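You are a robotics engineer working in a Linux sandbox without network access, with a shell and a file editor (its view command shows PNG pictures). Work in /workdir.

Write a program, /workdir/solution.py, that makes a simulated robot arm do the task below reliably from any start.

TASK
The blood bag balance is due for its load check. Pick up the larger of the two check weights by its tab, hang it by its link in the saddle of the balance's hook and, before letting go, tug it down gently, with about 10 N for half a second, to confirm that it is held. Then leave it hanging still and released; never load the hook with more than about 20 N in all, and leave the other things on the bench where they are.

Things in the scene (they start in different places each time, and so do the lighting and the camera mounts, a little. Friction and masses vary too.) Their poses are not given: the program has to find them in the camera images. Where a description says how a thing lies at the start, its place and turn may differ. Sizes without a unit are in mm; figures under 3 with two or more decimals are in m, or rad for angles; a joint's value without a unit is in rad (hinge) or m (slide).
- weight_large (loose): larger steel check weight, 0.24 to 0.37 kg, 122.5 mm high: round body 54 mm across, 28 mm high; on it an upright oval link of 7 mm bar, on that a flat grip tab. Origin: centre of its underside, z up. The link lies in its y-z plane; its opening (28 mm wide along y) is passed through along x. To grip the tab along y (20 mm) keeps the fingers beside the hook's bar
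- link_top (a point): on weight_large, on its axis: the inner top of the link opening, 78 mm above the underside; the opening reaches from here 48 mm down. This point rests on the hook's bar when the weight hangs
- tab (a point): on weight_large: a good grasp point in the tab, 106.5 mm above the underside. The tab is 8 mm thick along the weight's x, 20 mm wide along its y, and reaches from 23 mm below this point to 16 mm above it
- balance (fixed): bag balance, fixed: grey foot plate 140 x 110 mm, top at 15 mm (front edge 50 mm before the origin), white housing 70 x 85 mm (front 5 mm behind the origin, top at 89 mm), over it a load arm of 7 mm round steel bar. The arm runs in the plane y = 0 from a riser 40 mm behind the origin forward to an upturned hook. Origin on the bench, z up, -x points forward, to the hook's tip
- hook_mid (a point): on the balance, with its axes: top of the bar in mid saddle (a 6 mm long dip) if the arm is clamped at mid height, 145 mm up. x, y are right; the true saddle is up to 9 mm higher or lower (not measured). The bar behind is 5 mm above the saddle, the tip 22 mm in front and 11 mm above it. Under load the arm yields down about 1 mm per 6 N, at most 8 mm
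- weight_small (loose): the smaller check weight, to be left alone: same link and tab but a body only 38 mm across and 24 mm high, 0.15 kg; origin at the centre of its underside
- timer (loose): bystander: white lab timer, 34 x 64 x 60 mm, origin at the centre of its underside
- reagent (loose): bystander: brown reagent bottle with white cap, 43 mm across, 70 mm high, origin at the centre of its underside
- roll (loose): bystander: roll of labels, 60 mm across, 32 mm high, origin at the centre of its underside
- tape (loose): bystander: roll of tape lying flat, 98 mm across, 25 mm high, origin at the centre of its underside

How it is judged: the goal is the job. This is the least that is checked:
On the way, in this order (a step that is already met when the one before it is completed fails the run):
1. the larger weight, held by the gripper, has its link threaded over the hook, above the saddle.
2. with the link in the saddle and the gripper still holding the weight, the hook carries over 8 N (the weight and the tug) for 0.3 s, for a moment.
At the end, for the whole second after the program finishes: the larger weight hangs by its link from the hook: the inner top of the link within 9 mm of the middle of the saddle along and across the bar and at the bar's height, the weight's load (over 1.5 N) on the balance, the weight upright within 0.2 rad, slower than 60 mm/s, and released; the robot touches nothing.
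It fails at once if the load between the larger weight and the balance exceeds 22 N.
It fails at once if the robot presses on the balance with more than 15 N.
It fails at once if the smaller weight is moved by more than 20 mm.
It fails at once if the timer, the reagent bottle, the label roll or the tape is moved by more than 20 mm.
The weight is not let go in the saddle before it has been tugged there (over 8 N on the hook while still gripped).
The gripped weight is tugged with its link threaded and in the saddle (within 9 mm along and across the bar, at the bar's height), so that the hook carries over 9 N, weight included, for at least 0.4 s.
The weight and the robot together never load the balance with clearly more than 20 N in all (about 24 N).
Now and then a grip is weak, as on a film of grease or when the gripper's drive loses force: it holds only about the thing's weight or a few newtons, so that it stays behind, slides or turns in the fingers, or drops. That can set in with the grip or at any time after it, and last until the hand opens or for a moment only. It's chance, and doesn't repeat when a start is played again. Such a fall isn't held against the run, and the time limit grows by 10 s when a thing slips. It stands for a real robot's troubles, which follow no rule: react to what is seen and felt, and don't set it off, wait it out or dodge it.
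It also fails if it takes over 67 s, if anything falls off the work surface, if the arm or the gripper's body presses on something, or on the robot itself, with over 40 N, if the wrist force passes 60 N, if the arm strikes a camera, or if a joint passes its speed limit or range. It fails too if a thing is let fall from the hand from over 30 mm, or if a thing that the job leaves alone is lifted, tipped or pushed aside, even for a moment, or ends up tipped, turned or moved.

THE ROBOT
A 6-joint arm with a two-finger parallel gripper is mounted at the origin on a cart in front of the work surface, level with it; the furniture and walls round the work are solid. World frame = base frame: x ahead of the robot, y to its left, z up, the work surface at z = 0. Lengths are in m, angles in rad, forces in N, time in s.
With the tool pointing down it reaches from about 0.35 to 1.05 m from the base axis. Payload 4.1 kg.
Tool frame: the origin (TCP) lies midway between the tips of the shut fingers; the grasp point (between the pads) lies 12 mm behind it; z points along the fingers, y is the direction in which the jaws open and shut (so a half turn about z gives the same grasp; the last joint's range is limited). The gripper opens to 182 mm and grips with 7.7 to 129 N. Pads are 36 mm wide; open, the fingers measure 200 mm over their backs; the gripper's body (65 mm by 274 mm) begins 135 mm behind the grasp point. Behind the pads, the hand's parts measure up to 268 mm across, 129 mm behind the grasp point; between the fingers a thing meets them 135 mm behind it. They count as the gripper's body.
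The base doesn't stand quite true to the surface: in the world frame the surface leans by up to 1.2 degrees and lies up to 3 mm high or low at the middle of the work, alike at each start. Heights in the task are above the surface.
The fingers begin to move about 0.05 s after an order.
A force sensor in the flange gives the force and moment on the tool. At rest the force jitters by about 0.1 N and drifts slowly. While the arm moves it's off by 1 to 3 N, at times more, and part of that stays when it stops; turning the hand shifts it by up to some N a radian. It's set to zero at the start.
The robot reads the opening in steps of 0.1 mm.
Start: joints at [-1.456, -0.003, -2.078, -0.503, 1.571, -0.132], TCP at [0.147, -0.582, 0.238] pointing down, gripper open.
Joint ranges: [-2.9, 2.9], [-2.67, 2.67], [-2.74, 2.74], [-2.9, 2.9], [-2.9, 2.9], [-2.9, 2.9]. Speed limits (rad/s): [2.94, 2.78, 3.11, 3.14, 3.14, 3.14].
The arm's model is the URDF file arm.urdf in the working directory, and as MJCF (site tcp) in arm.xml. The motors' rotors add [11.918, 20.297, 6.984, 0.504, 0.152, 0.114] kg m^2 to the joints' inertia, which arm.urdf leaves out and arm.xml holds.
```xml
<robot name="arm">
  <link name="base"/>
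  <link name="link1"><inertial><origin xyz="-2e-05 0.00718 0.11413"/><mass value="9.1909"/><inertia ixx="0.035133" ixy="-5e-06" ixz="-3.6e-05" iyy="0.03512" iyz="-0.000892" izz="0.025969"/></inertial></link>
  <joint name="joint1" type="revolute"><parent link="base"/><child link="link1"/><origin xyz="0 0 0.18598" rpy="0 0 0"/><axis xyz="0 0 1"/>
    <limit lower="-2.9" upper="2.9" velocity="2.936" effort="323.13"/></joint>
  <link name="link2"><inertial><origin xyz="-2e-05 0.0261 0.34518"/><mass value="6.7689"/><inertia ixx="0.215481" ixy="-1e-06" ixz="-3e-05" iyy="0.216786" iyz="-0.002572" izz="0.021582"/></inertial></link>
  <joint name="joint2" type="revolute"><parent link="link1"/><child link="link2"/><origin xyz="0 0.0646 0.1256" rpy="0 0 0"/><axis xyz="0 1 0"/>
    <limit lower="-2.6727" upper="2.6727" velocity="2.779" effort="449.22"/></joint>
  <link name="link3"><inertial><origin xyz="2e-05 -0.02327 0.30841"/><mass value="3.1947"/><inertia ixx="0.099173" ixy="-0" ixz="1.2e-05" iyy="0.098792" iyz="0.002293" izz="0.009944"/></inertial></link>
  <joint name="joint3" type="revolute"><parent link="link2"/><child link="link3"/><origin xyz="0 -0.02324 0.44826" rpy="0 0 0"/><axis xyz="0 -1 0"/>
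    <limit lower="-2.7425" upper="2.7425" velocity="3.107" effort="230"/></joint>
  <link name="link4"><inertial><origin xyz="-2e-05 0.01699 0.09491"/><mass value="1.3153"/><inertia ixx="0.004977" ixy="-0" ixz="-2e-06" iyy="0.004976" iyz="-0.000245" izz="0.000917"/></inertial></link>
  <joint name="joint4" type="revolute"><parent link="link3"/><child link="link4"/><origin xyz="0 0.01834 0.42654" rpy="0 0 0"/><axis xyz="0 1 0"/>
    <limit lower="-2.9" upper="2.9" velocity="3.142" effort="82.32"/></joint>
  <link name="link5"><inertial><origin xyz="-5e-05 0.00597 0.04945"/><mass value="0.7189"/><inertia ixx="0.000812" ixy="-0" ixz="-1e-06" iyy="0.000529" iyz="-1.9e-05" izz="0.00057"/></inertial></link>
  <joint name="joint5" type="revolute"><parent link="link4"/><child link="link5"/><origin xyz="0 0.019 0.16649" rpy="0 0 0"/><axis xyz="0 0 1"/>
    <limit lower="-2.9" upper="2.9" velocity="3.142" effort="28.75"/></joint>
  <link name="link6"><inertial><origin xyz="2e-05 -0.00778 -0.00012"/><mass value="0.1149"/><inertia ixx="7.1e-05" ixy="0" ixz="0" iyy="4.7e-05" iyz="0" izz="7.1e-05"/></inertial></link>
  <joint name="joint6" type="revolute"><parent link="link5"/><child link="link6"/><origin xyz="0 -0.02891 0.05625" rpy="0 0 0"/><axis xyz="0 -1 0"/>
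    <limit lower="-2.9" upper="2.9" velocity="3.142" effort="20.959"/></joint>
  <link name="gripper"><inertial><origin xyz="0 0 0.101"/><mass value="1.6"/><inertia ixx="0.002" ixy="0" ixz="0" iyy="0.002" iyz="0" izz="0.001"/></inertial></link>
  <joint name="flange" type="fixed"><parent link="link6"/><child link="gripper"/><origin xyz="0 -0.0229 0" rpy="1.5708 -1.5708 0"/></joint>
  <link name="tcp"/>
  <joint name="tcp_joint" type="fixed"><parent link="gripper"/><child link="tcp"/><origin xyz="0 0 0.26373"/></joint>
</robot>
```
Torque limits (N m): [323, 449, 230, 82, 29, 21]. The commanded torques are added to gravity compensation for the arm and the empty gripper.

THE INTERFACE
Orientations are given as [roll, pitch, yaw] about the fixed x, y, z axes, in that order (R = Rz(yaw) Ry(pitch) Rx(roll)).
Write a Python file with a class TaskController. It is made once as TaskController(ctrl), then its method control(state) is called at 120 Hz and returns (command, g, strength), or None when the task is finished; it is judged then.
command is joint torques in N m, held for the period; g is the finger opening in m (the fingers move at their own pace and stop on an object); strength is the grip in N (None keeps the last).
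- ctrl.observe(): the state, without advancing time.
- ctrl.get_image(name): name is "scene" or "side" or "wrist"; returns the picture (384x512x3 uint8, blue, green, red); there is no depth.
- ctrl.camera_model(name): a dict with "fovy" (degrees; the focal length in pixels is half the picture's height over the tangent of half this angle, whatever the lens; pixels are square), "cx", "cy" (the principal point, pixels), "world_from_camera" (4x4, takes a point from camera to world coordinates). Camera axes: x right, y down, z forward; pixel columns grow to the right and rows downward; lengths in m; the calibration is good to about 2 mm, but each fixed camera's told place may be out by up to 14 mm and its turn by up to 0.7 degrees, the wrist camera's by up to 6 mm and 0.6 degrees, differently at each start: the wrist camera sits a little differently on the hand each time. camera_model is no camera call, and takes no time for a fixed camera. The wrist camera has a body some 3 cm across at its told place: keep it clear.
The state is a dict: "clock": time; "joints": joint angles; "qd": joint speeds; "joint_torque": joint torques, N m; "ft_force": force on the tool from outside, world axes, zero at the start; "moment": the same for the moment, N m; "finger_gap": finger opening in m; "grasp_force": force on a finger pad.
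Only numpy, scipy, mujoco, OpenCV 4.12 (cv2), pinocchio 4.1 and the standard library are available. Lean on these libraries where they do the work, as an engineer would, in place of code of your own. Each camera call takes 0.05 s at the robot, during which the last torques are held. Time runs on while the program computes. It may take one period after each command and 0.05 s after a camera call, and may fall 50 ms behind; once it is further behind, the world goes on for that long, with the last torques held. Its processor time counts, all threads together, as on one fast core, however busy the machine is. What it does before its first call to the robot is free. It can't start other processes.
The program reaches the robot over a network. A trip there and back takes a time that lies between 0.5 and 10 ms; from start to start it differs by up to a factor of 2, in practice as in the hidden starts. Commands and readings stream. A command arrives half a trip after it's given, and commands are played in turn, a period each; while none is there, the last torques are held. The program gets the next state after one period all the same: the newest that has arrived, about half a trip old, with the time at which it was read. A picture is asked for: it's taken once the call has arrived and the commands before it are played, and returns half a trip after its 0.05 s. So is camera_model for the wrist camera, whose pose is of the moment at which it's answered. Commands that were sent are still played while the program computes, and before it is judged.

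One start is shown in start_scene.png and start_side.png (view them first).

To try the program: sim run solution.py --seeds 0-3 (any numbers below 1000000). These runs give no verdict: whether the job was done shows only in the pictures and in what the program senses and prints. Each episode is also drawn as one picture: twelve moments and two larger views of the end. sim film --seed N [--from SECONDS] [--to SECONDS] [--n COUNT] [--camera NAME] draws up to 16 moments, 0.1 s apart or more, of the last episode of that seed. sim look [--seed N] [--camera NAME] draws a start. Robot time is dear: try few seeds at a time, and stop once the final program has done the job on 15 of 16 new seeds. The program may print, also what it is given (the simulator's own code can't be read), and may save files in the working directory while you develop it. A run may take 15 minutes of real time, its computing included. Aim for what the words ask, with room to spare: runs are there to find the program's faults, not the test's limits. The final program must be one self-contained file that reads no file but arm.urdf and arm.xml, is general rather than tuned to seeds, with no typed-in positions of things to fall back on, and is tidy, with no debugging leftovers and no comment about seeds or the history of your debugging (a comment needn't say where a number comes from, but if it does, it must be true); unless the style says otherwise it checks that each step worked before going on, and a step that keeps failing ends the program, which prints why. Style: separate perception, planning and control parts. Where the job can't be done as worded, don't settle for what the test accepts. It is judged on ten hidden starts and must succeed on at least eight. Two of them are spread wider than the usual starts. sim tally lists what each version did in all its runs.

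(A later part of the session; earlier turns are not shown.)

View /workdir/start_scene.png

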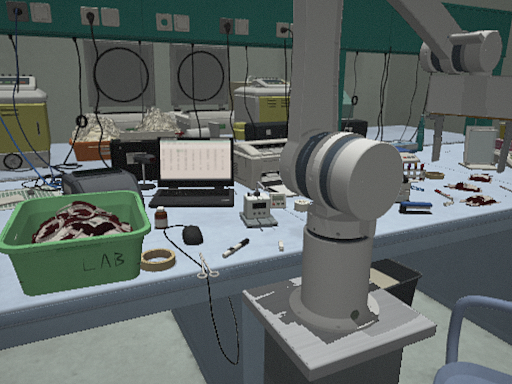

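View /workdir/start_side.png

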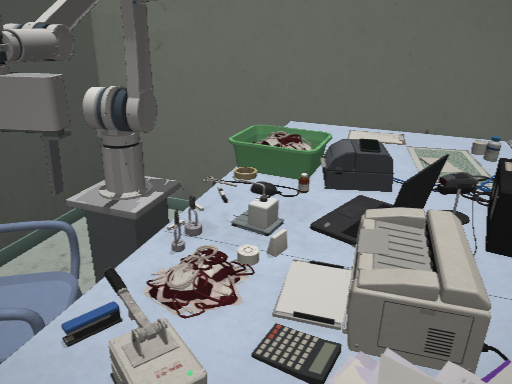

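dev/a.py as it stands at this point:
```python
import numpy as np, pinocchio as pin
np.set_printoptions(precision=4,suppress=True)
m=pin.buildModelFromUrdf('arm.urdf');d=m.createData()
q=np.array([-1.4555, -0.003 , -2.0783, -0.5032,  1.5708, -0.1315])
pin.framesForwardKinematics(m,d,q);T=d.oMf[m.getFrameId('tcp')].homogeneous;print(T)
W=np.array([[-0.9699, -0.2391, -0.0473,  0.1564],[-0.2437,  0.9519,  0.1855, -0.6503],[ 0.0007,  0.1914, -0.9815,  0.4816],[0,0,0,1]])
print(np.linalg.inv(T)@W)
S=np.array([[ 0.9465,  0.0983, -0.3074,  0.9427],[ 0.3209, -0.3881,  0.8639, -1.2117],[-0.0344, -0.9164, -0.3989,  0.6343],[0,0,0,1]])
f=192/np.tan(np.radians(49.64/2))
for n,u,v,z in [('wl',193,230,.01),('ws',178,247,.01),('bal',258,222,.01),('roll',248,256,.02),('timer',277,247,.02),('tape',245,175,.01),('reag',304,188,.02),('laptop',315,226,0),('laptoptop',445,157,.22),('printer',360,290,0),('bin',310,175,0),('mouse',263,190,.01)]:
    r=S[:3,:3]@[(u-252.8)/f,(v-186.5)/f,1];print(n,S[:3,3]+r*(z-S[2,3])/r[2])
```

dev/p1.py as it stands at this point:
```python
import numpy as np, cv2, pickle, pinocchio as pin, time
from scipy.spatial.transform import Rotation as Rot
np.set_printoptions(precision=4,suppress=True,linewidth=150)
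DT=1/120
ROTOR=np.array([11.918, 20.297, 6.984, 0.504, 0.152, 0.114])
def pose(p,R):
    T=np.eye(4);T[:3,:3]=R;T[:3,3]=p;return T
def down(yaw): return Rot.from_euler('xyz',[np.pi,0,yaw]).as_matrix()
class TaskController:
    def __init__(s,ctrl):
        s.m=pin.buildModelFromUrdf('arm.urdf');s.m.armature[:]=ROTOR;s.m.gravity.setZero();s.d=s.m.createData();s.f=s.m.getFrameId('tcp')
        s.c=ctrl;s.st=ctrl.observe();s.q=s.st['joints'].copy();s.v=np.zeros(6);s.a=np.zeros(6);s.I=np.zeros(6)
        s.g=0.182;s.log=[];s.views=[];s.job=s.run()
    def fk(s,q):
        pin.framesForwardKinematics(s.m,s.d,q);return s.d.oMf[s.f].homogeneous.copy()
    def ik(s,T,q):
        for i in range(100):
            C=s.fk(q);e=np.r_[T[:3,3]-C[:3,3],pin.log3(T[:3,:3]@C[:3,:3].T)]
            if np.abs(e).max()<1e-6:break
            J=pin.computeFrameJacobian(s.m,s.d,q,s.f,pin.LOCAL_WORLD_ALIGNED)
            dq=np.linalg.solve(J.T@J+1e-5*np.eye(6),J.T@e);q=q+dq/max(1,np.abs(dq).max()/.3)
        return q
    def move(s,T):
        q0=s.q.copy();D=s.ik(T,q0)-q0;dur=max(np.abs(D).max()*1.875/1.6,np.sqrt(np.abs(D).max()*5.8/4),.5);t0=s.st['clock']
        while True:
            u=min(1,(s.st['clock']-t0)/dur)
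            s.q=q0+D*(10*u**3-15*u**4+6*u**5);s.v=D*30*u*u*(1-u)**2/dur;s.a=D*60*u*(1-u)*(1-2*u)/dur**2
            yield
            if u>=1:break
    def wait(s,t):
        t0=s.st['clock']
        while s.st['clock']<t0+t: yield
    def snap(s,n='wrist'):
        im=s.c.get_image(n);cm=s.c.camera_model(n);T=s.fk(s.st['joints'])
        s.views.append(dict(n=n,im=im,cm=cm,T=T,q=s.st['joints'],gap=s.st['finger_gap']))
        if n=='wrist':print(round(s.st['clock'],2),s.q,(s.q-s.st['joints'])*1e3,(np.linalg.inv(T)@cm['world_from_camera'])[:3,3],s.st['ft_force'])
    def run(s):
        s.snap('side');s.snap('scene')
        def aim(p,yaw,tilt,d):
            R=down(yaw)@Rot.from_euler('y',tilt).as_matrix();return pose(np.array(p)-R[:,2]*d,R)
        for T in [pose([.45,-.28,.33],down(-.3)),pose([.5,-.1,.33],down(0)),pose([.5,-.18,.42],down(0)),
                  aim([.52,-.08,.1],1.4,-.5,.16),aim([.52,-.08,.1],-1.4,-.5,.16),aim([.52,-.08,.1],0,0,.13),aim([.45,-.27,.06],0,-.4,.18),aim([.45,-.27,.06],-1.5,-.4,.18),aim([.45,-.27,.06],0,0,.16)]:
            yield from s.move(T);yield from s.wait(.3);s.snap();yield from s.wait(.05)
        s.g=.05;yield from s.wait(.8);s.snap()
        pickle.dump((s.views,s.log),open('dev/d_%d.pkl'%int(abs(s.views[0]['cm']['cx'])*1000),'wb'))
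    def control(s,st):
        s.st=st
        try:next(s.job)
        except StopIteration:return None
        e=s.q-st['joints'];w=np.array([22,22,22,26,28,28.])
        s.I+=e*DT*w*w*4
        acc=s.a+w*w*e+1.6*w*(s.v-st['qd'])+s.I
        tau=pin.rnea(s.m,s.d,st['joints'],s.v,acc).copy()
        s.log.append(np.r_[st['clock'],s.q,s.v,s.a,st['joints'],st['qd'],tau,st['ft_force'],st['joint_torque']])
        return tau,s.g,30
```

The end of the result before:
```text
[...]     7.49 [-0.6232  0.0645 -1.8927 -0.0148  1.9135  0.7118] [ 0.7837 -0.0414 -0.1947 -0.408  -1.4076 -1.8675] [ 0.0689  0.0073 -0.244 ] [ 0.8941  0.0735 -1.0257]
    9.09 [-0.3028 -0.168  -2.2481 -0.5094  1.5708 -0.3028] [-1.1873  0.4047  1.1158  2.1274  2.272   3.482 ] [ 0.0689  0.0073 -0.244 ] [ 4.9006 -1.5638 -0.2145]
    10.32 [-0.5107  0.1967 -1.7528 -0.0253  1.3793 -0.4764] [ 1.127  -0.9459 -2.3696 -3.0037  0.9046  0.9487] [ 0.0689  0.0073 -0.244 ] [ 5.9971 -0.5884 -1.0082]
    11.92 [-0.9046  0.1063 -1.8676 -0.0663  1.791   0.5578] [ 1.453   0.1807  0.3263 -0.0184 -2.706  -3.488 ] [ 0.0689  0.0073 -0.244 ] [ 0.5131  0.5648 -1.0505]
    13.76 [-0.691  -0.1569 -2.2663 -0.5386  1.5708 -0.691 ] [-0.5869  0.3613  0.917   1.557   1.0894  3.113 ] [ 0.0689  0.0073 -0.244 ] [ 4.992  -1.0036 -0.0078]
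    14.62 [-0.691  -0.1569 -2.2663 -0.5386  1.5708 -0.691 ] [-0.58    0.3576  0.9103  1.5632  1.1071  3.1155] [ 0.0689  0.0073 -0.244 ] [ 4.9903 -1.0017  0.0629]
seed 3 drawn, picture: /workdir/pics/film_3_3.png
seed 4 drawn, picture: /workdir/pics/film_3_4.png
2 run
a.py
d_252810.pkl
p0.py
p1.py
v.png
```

```bash
cd /workdir && cat > dev/b.py <<'E'
import numpy as np, pickle, cv2, pinocchio as pin
np.set_printoptions(precision=3,suppress=True,linewidth=150)
V,L=pickle.load(open('dev/d_252810.pkl','rb'));L=np.array(L)
im=[v['im'] for v in V]
cv2.imwrite('dev/v.png',np.vstack([np.hstack(im[i:i+3]) for i in (0,3,6,9)]))
m=pin.buildModelFromUrdf('arm.urdf');m.armature[:]=1;print(m.armature)
m.armature[:]=[11.918, 20.297, 6.984, 0.504, 0.152, 0.114];m.gravity.setZero();d=m.createData()
t=L[:,0];qr,vr,ar,q,qd,tau=[L[:,1+6*i:7+6*i] for i in range(6)]
print(np.abs(qr-q).max(0)); print(np.diff(t)[:20])
acc=np.gradient(qd,t,axis=0)
mod=np.array([pin.rnea(m,d,a,b,c).copy() for a,b,c in zip(q,qd,ar)])
for j in range(6):
    k=np.abs(qd[:,j])>.03
    A=np.c_[np.sign(qd[k,j]),qd[k,j],mod[k,j],np.ones(k.sum())]
    x=np.linalg.lstsq(A,tau[k,j],rcond=None)[0];print(j,x,np.std(A@x-tau[k,j]))
try:
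    import matplotlib; print('mpl')
except Exception as e: print(e)
print(tau[-110::10]); print((qr-q)[-110::10]*1e3)
E
python dev/b.py; python -c "
import os;os.environ['MUJOCO_GL']='osmesa'
import mujoco;m=mujoco.MjModel.from_xml_path('arm.xml');r=mujoco.Renderer(m);print('ok')" 2>&1 | tail -1
```

View /workdir/dev/v.png

```text
[1. 1. 1. 1. 1. 1.]
[0.012 0.004 0.01  0.025 0.026 0.023]
[0.117 0.008 0.008 0.008 0.008 0.008 0.008 0.008 0.008 0.008 0.008 0.008 0.008 0.008 0.008 0.008 0.008 0.008 0.008 0.008]
0 [32.311 31.214  1.063  0.556] 4.99367612322475
1 [24.91  26.199  1.031 -0.025] 3.3669270296841565
2 [19.589 15.125  1.088  0.1  ] 1.426790539468968
3 [ 5.897  2.045  1.306 -0.025] 0.31366017547520886
4 [2.223 0.959 1.194 0.008] 0.11259928838971961
5 [1.25  0.453 1.191 0.004] 0.06823394392843098
No module named 'matplotlib'
[[ 26.102 -19.6   -15.479  -5.179  -1.967  -0.895]
 [ 24.819 -18.532 -14.168  -4.991  -1.929  -0.799]
 [ 23.748 -16.408 -13.094  -4.81   -1.888  -0.703]
 [ 22.483 -15.563 -12.136  -4.621  -1.844  -0.604]
 [ 21.343 -14.539 -11.054  -4.441  -1.799  -0.512]
 [ 20.001 -13.15   -9.833  -4.263  -1.749  -0.417]
 [ 18.827 -11.958  -8.878  -4.05   -1.711  -0.329]
 [ 17.805 -10.447  -7.43   -3.886  -1.668  -0.234]
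 [ 16.701  -9.346  -6.656  -3.682  -1.618  -0.14 ]
 [ 15.412  -7.709  -5.614  -3.495  -1.584  -0.048]
 [ 14.091  -6.771  -4.46   -3.32   -1.541   0.048]]
[[-0.591  0.357  0.93   1.57   1.088  3.109]
 [-0.582  0.353  0.912  1.549  1.089  3.113]
 [-0.58   0.346  0.93   1.565  1.101  3.122]
 [-0.586  0.353  0.923  1.558  1.086  3.106]
 [-0.572  0.346  0.921  1.558  1.097  3.123]
 [-0.581  0.346  0.925  1.576  1.097  3.125]
 [-0.569  0.354  0.924  1.556  1.093  3.097]
 [-0.573  0.344  0.923  1.566  1.092  3.119]
 [-0.568  0.353  0.915  1.56   1.089  3.108]
 [-0.554  0.36   0.914  1.558  1.09   3.119]
 [-0.584  0.347  0.92   1.561  1.086  3.107]]
AttributeError: 'NoneType' object has no attribute 'glGetError'
```

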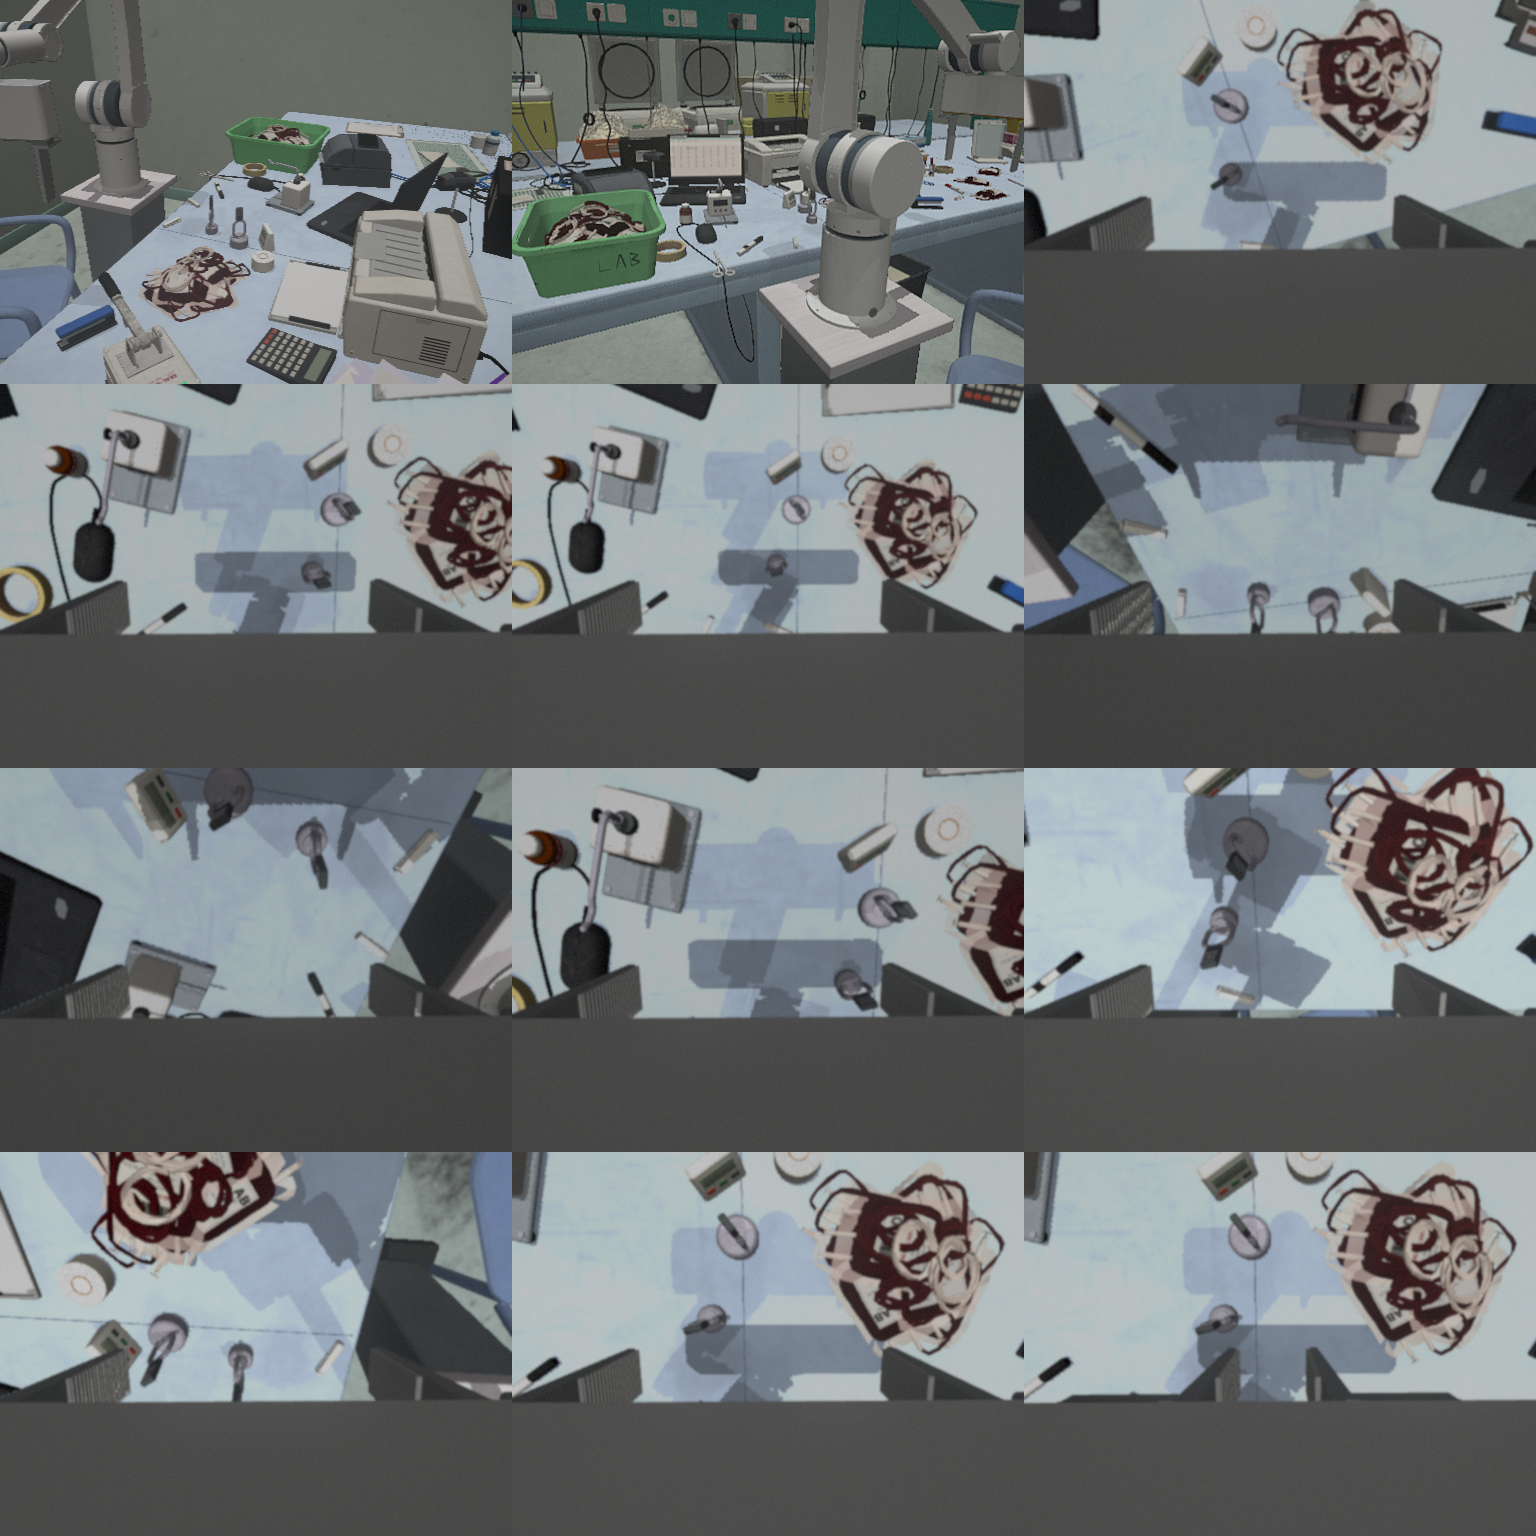

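```bash
cd /workdir && cat > dev/c.py <<'E'
import numpy as np, pickle, pinocchio as pin
np.set_printoptions(precision=3,suppress=True,linewidth=150)
V,L=pickle.load(open('dev/d_252810.pkl','rb'));L=np.array(L)
def bp(v,u,w,z):
    c=v['cm'];S=c['world_from_camera'];f=192/np.tan(np.radians(c['fovy']/2))
    r=S[:3,:3]@[(u-c['cx'])/f,(w-c['cy'])/f,1];return S[:3,3]+r*(z-S[2,3])/r[2]
print(bp(V[4],284,125,.028),bp(V[4],264,181,.024),bp(V[7],120,56,.089),bp(V[7],82,160,.155))
print(V[4]['cm'])
m=pin.buildModelFromUrdf('arm.urdf');m.armature[:]=[11.918, 20.297, 6.984, 0.504, 0.152, 0.114];d=m.createData()
t=L[:,0];qr,vr,ar,q,qd,tau=[L[:,1+6*i:7+6*i] for i in range(6)]
G=np.array([pin.computeGeneralizedGravity(m,d,a).copy() for a in q])
from scipy.signal import savgol_filter
acc=savgol_filter(qd,9,2,deriv=1,delta=1/120,axis=0);tau=savgol_filter(np.roll(tau,1,0),9,2,axis=0)
mod=np.array([pin.rnea(m,d,a,b,c).copy() for a,b,c in zip(q,qd,acc)])-G
for j in range(6):
    r=(tau-mod)[:,j]*np.sign(qd[:,j]);s=np.abs(qd[:,j]);e=[.003,.01,.02,.04,.08,.15,.3,.6,1,1.6]
    print(j,np.array([np.median(r[(s>a)&(s<b)]) if ((s>a)&(s<b)).sum()>3 else np.nan for a,b in zip(e,e[1:])]))
    k=s>.05;A=np.c_[np.ones(k.sum()),s[k],np.abs(G[k,j]),(mod[:,j]*np.sign(qd[:,j]))[k]];print('   ',np.linalg.lstsq(A,r[k],rcond=None)[0])
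E
python dev/c.py
```

```text
[ 0.573 -0.233  0.028] [ 0.468 -0.196  0.024] [0.664 0.063 0.089] [0.559 0.08  0.155]
{'fovy': 59.336830069436374, 'cx': 259.7421361852478, 'cy': 193.10029570233505, 'world_from_camera': array([[-0.002, -0.982, -0.191,  0.569],
       [-1.   ,  0.002, -0.   , -0.188],
       [ 0.   ,  0.191, -0.982,  0.664],
       [ 0.   ,  0.   ,  0.   ,  1.   ]])}
0 [29.858 30.064 30.7   31.901 33.847 38.079 46.467 57.135 69.791]
    [29.709 36.105  0.    -0.005]
1 [23.64  24.198 24.566 25.578 26.919 30.759 34.925 48.436    nan]
    [21.619 31.97   0.075  0.   ]
2 [18.879 19.037 19.259 19.724 20.729 21.8   26.46  32.33  37.32 ]
    [16.002 17.229  0.091  0.004]
3 [5.74  5.76  5.818 5.833 5.951 6.288 6.841 7.318 8.307]
    [5.257 2.319 0.08  0.019]
4 [2.12  2.131 2.175 2.203 2.264 2.401 2.64  2.866   nan]
    [2.12  1.11  0.062 0.046]
5 [1.19  1.192 1.198 1.213 1.246 1.298 1.413 1.601 1.892]
    [   1.195    0.506 -165.74     0.071]
```

```bash
cd /workdir && python - <<'E'
s=open('dev/p1.py').read()
a=s.index("        for T in [pose");b=s.index("        s.g=.05")
s=s[:a]+'''        def look(p,yaw,tilt,d):
            # camera axis passes 8 deg above target
            R=down(yaw)@Rot.from_euler('y',tilt).as_matrix()
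            return pose(np.array(p)-R@(np.array([.069,.007,-.244])+np.array([0,0,d])),R)
        W=[.573,-.233,.06];B=[.62,.07,.12]
        for T in [look(W,-.3,0,.36),look(W,-.3,-.5,.38),look(W,-1.6,-.5,.38),look(W,1.2,-.5,.38),look(W,1.2,.5,.38),look(B,1.45,.6,.36),look(B,1.45,0,.36),look(B,0,0,.36),look(B,0,.6,.36),look(B,-1.6,.6,.36),look(B,-1.6,-.4,.36)]:
            yield from s.move(T);yield from s.wait(.15);s.snap();yield from s.wait(.02)
'''+s[b:]
s=s.replace("int(abs(s.views[0]['cm']['cx'])*1000)","(int(s.views[0]['im'].sum())%10000)")
s=s.replace("        s.log.append","        tau+=.95*np.array([29.7,24,19,5.75,2.12,1.19])*np.tanh((s.v+10*e)/.005)+np.array([34,30,16,2.2,1.0,.5])*s.v\n        s.log.append")
s=s.replace("s.I+=e*DT*w*w*4","s.I=s.I*.99+e*DT*w*w*4")
open('dev/p2.py','w').write(s)
E
sim run dev/p2.py --seeds 4; ls dev
```

```text
seed 4: ran (21.03 s)
  peaks (forces smoothed over 0.04 s; joint_speed as a share of its limit): {'wrist_N': 11.84, 'joint_speed': 0.51}
  printed:
    1.32 [-0.5281 -0.0243 -2.275  -0.6799  1.5708 -0.2281] [ 0.2524 -0.273  -0.2005 -0.2112  0.0094 -0.351 ] [ 0.0689  0.0073 -0.244 ] [ 3.4195 -1.7884  0.1149]
    2.66 [-0.4617  0.384  -1.5017  0.1795  1.4935 -0.1422] [ 0.2064  0.2161  0.2326  0.1711 -0.3734  0.3499] [ 0.0689  0.0073 -0.244 ] [ 4.3828 -1.4666 -0.9716]
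    4.08 [-0.7081  0.2169 -1.8096 -0.1253  1.9532  0.8274] [-0.1691 -0.1465 -0.1465 -0.2357  0.2537  0.4481] [ 0.0689  0.0073 -0.244 ] [-0.0458  0.8431 -1.1481]
    6.97 [-0.2613  0.1306 -2.0764 -0.5765  1.0741 -1.4462] [ 0.2641 -0.385  -0.3673 -0.453  -0.4615 -0.3419] [ 0.0689  0.0073 -0.244 ] [ 8.1494  2.7062 -1.1698]
    8.35 [-0.9258  0.2662 -1.9578 -0.3729  1.9905 -2.1859] [-0.2471  0.1591  0.1541  0.2817  0.1514 -0.3902] [ 0.0689  0.0073 -0.244 ] [ 7.1092  1.7924 -0.0973]
    9.36 [-0.503   0.1421 -2.0932 -0.4147  2.1222 -2.0241] [ 0.4323 -0.1571 -0.2254 -0.3115  0.365   0.3304] [ 0.0689  0.0072 -0.244 ] [6.973  1.8629 0.8355]
    10.47 [-0.1266  0.0103 -2.0706 -0.5101  1.5708 -1.5766] [ 0.2807 -0.1589  0.2743 -0.1414 -0.016   0.3741] [ 0.0689  0.0072 -0.244 ] [6.3987 2.8278 0.1023]
    12.55 [-0.0031 -0.1016 -2.1764 -0.504   1.5708 -0.0031] [ 0.2859 -0.2562 -0.2767  1.0868 -0.0164  0.3686] [ 0.0689  0.0073 -0.244 ] [ 5.4476 -1.0284  0.154 ]
    14.74 [-0.0053  0.3137 -2.8354 -2.1783  1.5738 -0.0044] [ -0.6373  -0.4724 -92.3649  -9.1258   0.572   -0.9445] [ 0.0689  0.0073 -0.244 ] [ 3.1176 -0.8745  0.3806]
    17.43 [ 0.4202  0.3622 -1.7783 -0.2808  1.0373  2.0997] [ 0.2628  0.3996  0.1991  0.1831 -0.5591  0.3319] [ 0.0689  0.0073 -0.244 ] [-0.1534  2.2327  0.0449]
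    18.82 [-0.1818  0.0475 -2.0132 -0.4257  1.9659  1.4054] [-0.2048 -0.1342 -0.1615 -0.3024  0.1474 -0.3536] [ 0.0689  0.0073 -0.244 ] [-0.4614  0.7704 -0.7958]
    19.68 [-0.1818  0.0475 -2.0132 -0.4257  1.9659  1.4054] [-0.1973 -0.1276 -0.1526 -0.306   0.151  -0.3576] [ 0.0689  0.0073 -0.244 ] [-0.3278  0.3613 -0.8807]
seed 4 drawn, picture: /workdir/pics/film_4_4.png
1 run
a.py
b.py
c.py
d_252810.pkl
d_8707.pkl
p0.py
p1.py
p2.py
v.png
```

```bash
cd /workdir && python - <<'E'
import pickle,cv2,numpy as np
V,L=pickle.load(open('dev/d_8707.pkl','rb'))
im=[cv2.resize(v['im'][:255,130:390],None,fx=2,fy=2,interpolation=cv2.INTER_CUBIC) for v in V[2:]]
cv2.imwrite('dev/v.png',np.vstack([np.hstack(im[i:i+4]) for i in (0,4,8)]))
L=np.array(L);print(np.abs(L[:1400,1:7]-L[:1400,19:25]).max(0))
E
```

View /workdir/dev/v.png

```text
[0.01042873 0.00055355 0.00226259 0.00216563 0.0029711  0.0022276 ]
```

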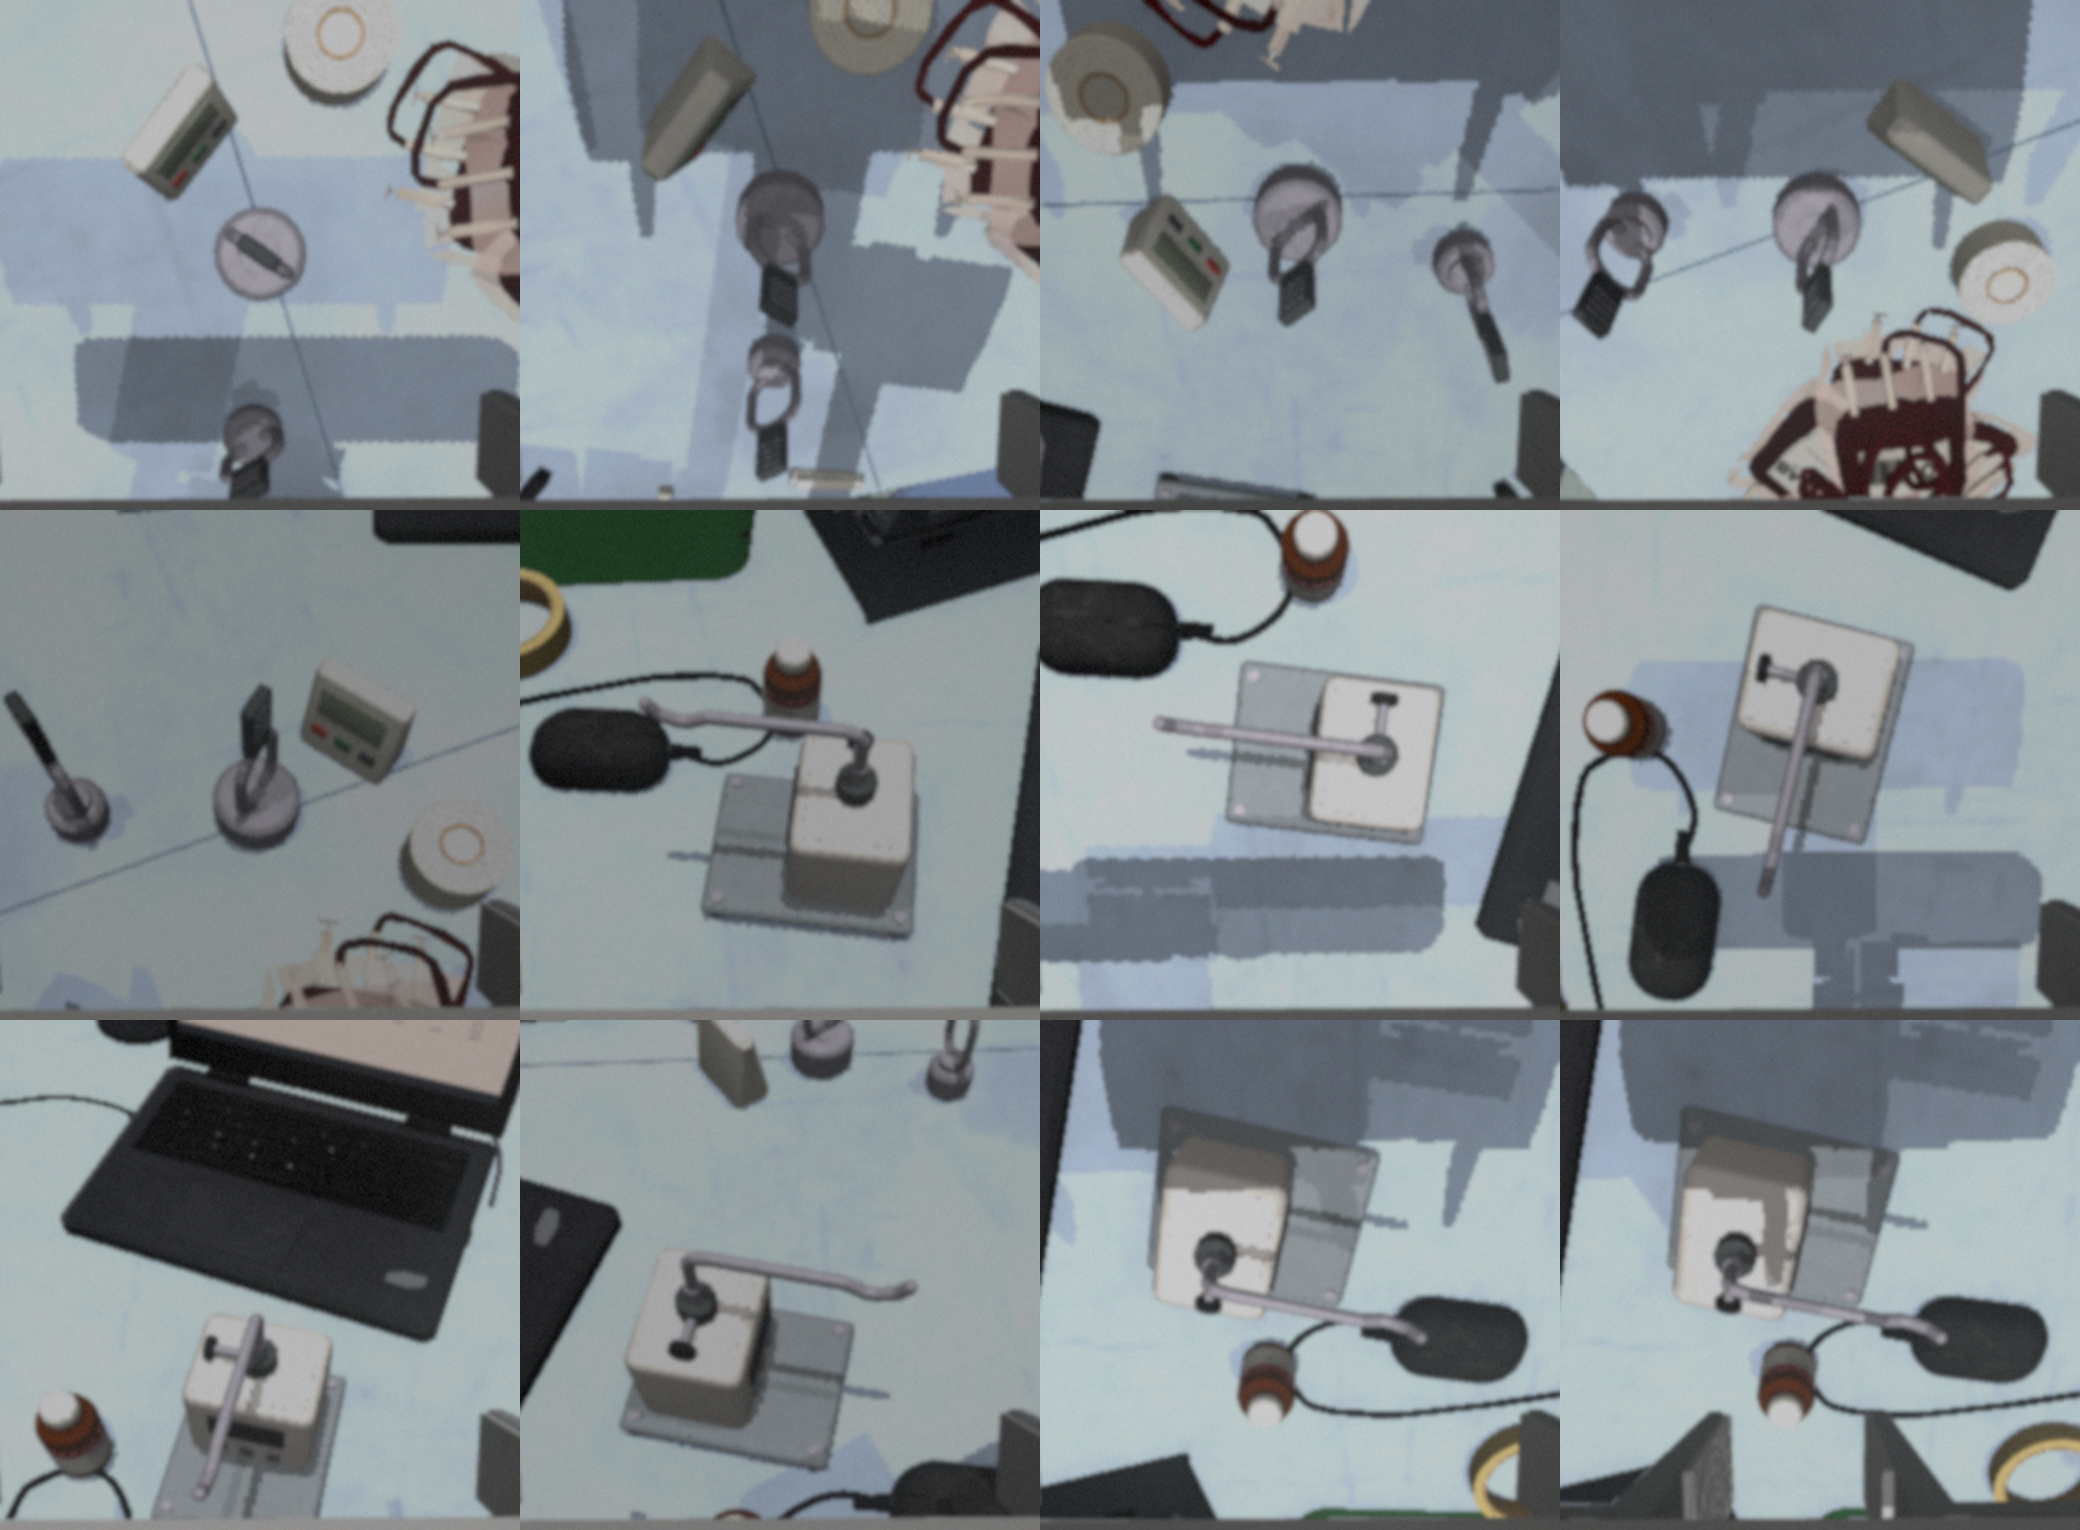

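```bash
cd /workdir && cat > dev/head.py <<'E'
"""Hang the larger check weight on the balance's hook, tug it, and let it go.

Perception fits edge models of the things to wrist camera pictures, planning
turns the fitted poses into hand poses and paths, and control follows them with
joint torques. The task is a generator that yields once per control period.
Lengths are in m, angles in rad, forces in N and times in s.
"""
from dataclasses import dataclass

import cv2
import mujoco
import numpy as np
import pinocchio as pin
from scipy.ndimage import maximum_filter
from scipy.spatial.transform import Rotation

cv2.setNumThreads(1)

UP = np.array([0.0, 0.0, 1.0])

# Points of the things, in their own frames.
TAB = np.array([0.0, 0.0, 0.1065])
LINK_TOP = np.array([0.0, 0.0, 0.078])
SADDLE = np.array([-0.045, 0.0, 0.145])
TAB_WIDTH = 0.020
BAR_RADIUS = 0.0035


class StepFailed(Exception):
    """A step did not work; the message says why."""


def frame(position=(0, 0, 0), rpy=(0, 0, 0)):
    """4x4 transform from a position and roll, pitch and yaw."""
    pose = np.eye(4)
    pose[:3, :3] = pin.rpy.rpyToMatrix(*map(float, rpy))
    pose[:3, 3] = position
    return pose


def apply(pose, points):
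    return points @ pose[:3, :3].T + pose[:3, 3]


def unit(vectors):
    return vectors / np.maximum(np.linalg.norm(vectors, axis=-1, keepdims=True), 1e-12)


E
cat > dev/perc.py <<'E'
# ---------------------------------------------------------------- perception

class Shape:
    """A thing made of boxes, drums and round bars, which knows its visible edges."""

    SPACING = 0.004

    def __init__(self, boxes=(), drums=(), bars=()):
        """boxes: (low corner, high corner); drums: (x, y, radius, bottom, top); bars: (start, end)."""
        self.boxes, self.drums = np.array(boxes, float), np.array(drums, float)
        self.bars = np.array(bars, float)
        spec = mujoco.MjSpec()
        add, kind = spec.worldbody.add_geom, mujoco.mjtGeom
        for low, high in self.boxes:
            add(type=kind.mjGEOM_BOX, pos=(low + high) / 2, size=(high - low) / 2)
        for x, y, radius, bottom, top in self.drums:
            add(type=kind.mjGEOM_CYLINDER, pos=[x, y, (bottom + top) / 2], size=[radius, (top - bottom) / 2, 0])
        for bar in self.bars:
            add(type=kind.mjGEOM_CAPSULE, fromto=bar.ravel(), size=[BAR_RADIUS, 0, 0])
        self.model = spec.compile()
        self.data = mujoco.MjData(self.model)
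        mujoco.mj_forward(self.model, self.data)

    def edges(self, eye):
        """Points and tangents of the edges that are seen from eye, in the thing's frame."""
        parts = [part for box in self.boxes for part in self._box_edges(*box, eye)]
        parts += [part for drum in self.drums for part in self._drum_edges(*drum, eye)]
        parts += [part for bar in self.bars for part in self._bar_edges(*bar, eye)]
        points, tangents = (np.vstack(column) for column in zip(*parts))
        rays, hit = points - eye, np.zeros(1, np.int32)
        reach = np.array([mujoco.mj_ray(self.model, self.data, eye, ray, None, 1, -1, hit) for ray in unit(rays)])
        seen = (reach < 0) | (reach > np.linalg.norm(rays, axis=1) - 0.003)
        return points[seen], tangents[seen]

    def _line(self, start, end, margin=0.0):
        along = unit(end - start)
        start, end = start + margin * along, end - margin * along
        count = max(1, round(np.linalg.norm(end - start) / self.SPACING))
        steps = (np.arange(count)[:, None] + 0.5) / count
        return start + steps * (end - start), np.tile(along, (count, 1))

    def _box_edges(self, low, high, eye):
        """The outline, and the rim of the top."""
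        corners, facing = np.array([low, high]), np.array([eye < low, eye > high])
        for axis, a, b in ((0, 1, 2), (1, 0, 2), (2, 0, 1)):
            for i, j in np.ndindex(2, 2):
                if facing[i, a] != facing[j, b] or (b == 2 and j == 1 and facing[j, b]):
                    ends = corners.copy()
                    ends[:, a], ends[:, b] = corners[i, a], corners[j, b]
                    yield self._line(*ends, margin=0.1 * (high - low)[axis])

    def _drum_edges(self, x, y, radius, bottom, top, eye):
        angles = np.linspace(0, 2 * np.pi, round(2 * np.pi * radius / self.SPACING), endpoint=False)
        outward = np.c_[np.cos(angles), np.sin(angles), 0 * angles]
        offset = eye - [x, y, eye[2]]
        wall_seen = outward @ offset > radius
        for height, face_seen in ((bottom, eye[2] < bottom), (top, eye[2] > top)):
            rim = outward[wall_seen != face_seen]
            yield [x, y, height] + radius * rim, np.cross(UP, rim)
        if np.linalg.norm(offset) > 2 * radius:
            side = radius * unit(np.cross(UP, offset))
            for shift in (side, -side):
                yield self._line(shift + [x, y, bottom], shift + [x, y, top], margin=0.002)

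    def _bar_edges(self, start, end, eye):
        points, tangents = self._line(start, end)
        side = np.cross(tangents, unit(points - eye))
        broadside = np.linalg.norm(side, axis=1) > 0.3
        for sign in (1, -1):
            yield (points + sign * BAR_RADIUS * unit(side))[broadside], tangents[broadside]


def weight_shape(radius, height):
    """A check weight with the given body; the link is a stadium round its opening."""
    arc, bend = np.linspace(0, np.pi, 7), 0.014 + BAR_RADIUS
    top = np.c_[0 * arc, bend * np.cos(arc), 0.036 + bend * np.sin(arc)]
    bottom = np.c_[0 * arc, -bend * np.cos(arc), 0.016 - bend * np.sin(arc)]
    link = np.vstack([top, bottom, top[:1]]) + height * UP
    return Shape(boxes=[([-0.004, -0.010, height + 0.0555], [0.004, 0.010, height + 0.0945])],
                 drums=[(0, 0, radius, 0, height)], bars=list(zip(link, link[1:])))


def arm_shape():
    """The balance's load arm, clamped at mid height."""
    profile = np.array([[-0.022, 0.011], [-0.003, 0], [0.003, 0], [0.014, 0.005], [0.040 - SADDLE[0], 0.005]])
    axis = SADDLE + np.c_[profile[:, 0], 0 * profile[:, 0], profile[:, 1] - BAR_RADIUS]
    return Shape(bars=list(zip(axis, axis[1:])))


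SHAPES = {
    "weight": weight_shape(0.027, 0.028),
    "small": weight_shape(0.019, 0.024),
    "balance": Shape(boxes=[([-0.050, -0.055, 0.009], [0.090, 0.055, 0.015]),
                            ([0.005, -0.0425, 0.015], [0.075, 0.0425, 0.089])]),
    "arm": arm_shape(),
}


class View:
    """One wrist camera picture, with the hand's pose when it was taken."""

    CLEAR_ROWS = 235  # the gripper's body hides the picture below this row
    FINGER_ROWS = 185  # the fingers reach up to this row

    def __init__(self, image, lens, hand, gap):
        self.hand = hand
        self.focal = image.shape[0] / 2 / np.tan(np.radians(lens["fovy"]) / 2)
        self.centre = np.array([lens["cx"], lens["cy"]]) - 0.5
        blue, green, red = cv2.split(np.log(cv2.GaussianBlur(image.astype(np.float32), (0, 0), 0.7) + 20))
        self.tones = cv2.merge([(blue + green + red) / 3, 2.5 * (red - green), green - blue])
        self.clear = np.zeros(image.shape[:2], np.float32)
        self.clear[3:self.CLEAR_ROWS, 3:-3] = 1
        between = np.abs(np.arange(image.shape[1]) - self.centre[0]) < self.focal * (gap / 2 - 0.02) / 0.25
        self.clear[self.FINGER_ROWS:, ~between] = 0

    def project(self, camera_points):
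        return self.centre + self.focal * camera_points[..., :2] / np.maximum(camera_points[..., 2:], 0.01)


def sample(image, pixels):
    """Bilinear samples at a 2-d array of (column, row) places; zero outside the picture."""
    return cv2.remap(image, pixels.astype(np.float32), None, cv2.INTER_LINEAR)


def edge_field(tones):
    """Edge directions as doubled-angle vectors whose length saturates at one with contrast."""
    dx, dy = (cv2.Sobel(tones, cv2.CV_32F, *order, scale=1 / 8) for order in ((1, 0), (0, 1)))
    xx, yy, xy = ((a * b) @ np.ones(3, np.float32) for a, b in ((dx, dx), (dy, dy), (dx, dy)))
    return np.dstack([xx - yy, 2 * xy]) / (xx + yy + 0.03 ** 2)[..., None]


def doubled(normals):
    return np.c_[normals[:, 0] ** 2 - normals[:, 1] ** 2, 2 * normals[:, 0] * normals[:, 1]]
E
cat > dev/t1.py <<'E'
import sys,pickle;exec(open('dev/head.py').read()+open('dev/perc.py').read())
from scipy.optimize import least_squares
np.set_printoptions(precision=4,suppress=True,linewidth=150)
V,L=pickle.load(open('dev/d_8707.pkl','rb'));V=V[2:]
M=np.linalg.inv(V[0]['T'])@V[0]['cm']['world_from_camera']
vs=[View(v['im'],v['cm'],v['T'],v['gap']) for v in V]
# hand-clicked points in the 2x mosaic
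def px(i,x,y): return np.array([(x-520*(i%4)+.5)/2-.5+130,(y-510*(i//4)+.5)/2-.5])
pts={'tip':[(5,648,706),(6,1162,722),(7,1766,889),(8,202,1493),(9,909,1288),(10,1420,1337)],
 'elbow':[(5,864,739),(6,1385,750),(7,1814,678),(8,256,1322),(9,690,1259)],
 'screwL':[(5,735,783),(6,1252,675),(7,1727,798),(8,166,1504),(9,820,1452)],
 'screwR':[(5,717,898),(6,1239,809),(7,1855,829),(9,842,1331),(10,1364,1162)],
 'cap':[(5,793,656),(6,1315,537),(7,1606,720),(8,59,1411),(10,1265,1410)],
 'roll':[(0,340,32),(1,869,12),(2,1104,97),(3,2007,285),(4,462,844)],
 'red':[(0,180,179),(2,1213,267),(4,319,730)]}
def res(x):
    C=M@frame(x[:3],x[3:6]);r=[]
    for k,(n,o) in enumerate(pts.items()):
        for i,a,b in o: r+=list(vs[i].project(apply(np.linalg.inv(vs[i].hand@C),x[6+3*k:9+3*k]))-px(i,a,b))
    return np.r_[r,x[:3]/.01,x[3:6]/.02]
s=least_squares(res,np.r_[np.zeros(6),[.6,0,.05]*len(pts)]);print(s.x.reshape(-1,3),s.fun)
E
python dev/t1.py
```

```text
[[-0.0006  0.0013 -0.0042]
 [-0.001   0.0011  0.009 ]
 [ 0.5571  0.0973  0.1438]
 [ 0.664   0.0702  0.1334]
 [ 0.5974  0.1323  0.0118]
 [ 0.5752  0.0436  0.0094]
 [ 0.6474  0.1984  0.0578]
 [ 0.6699 -0.3114  0.0325]
 [ 0.627  -0.2036  0.0186]] [-0.1798 -0.5685  0.5434  0.8495 -0.504   0.3919 -0.2995  0.1551  0.0113  0.1091 -0.2463 -0.4715 -1.1803 -0.5322 -0.8453  0.6309  0.7882 -1.5422
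  0.4197 -1.0992  0.4817  1.3583  0.1019 -0.8786 -0.0063 -0.4326  0.2554  0.3962  0.3025  1.6387 -1.6411 -0.5111 -0.4301  0.9305 -0.0334  0.5174
 -0.0796  0.0918 -0.7444 -0.0279  0.0309  1.2222  0.0048 -0.0876  0.2837 -1.1147  0.5568  0.5821  0.4957 -0.1117 -0.0272 -0.3636  0.3145  0.6684
  1.0503 -1.1094  0.3431  1.0679 -0.0946 -0.1257 -0.0674 -0.366  -0.0401 -0.1807  0.2331 -0.4473 -0.1113 -0.4255 -0.0628  0.1265 -0.4207 -0.0522
  0.0561  0.4483]
```

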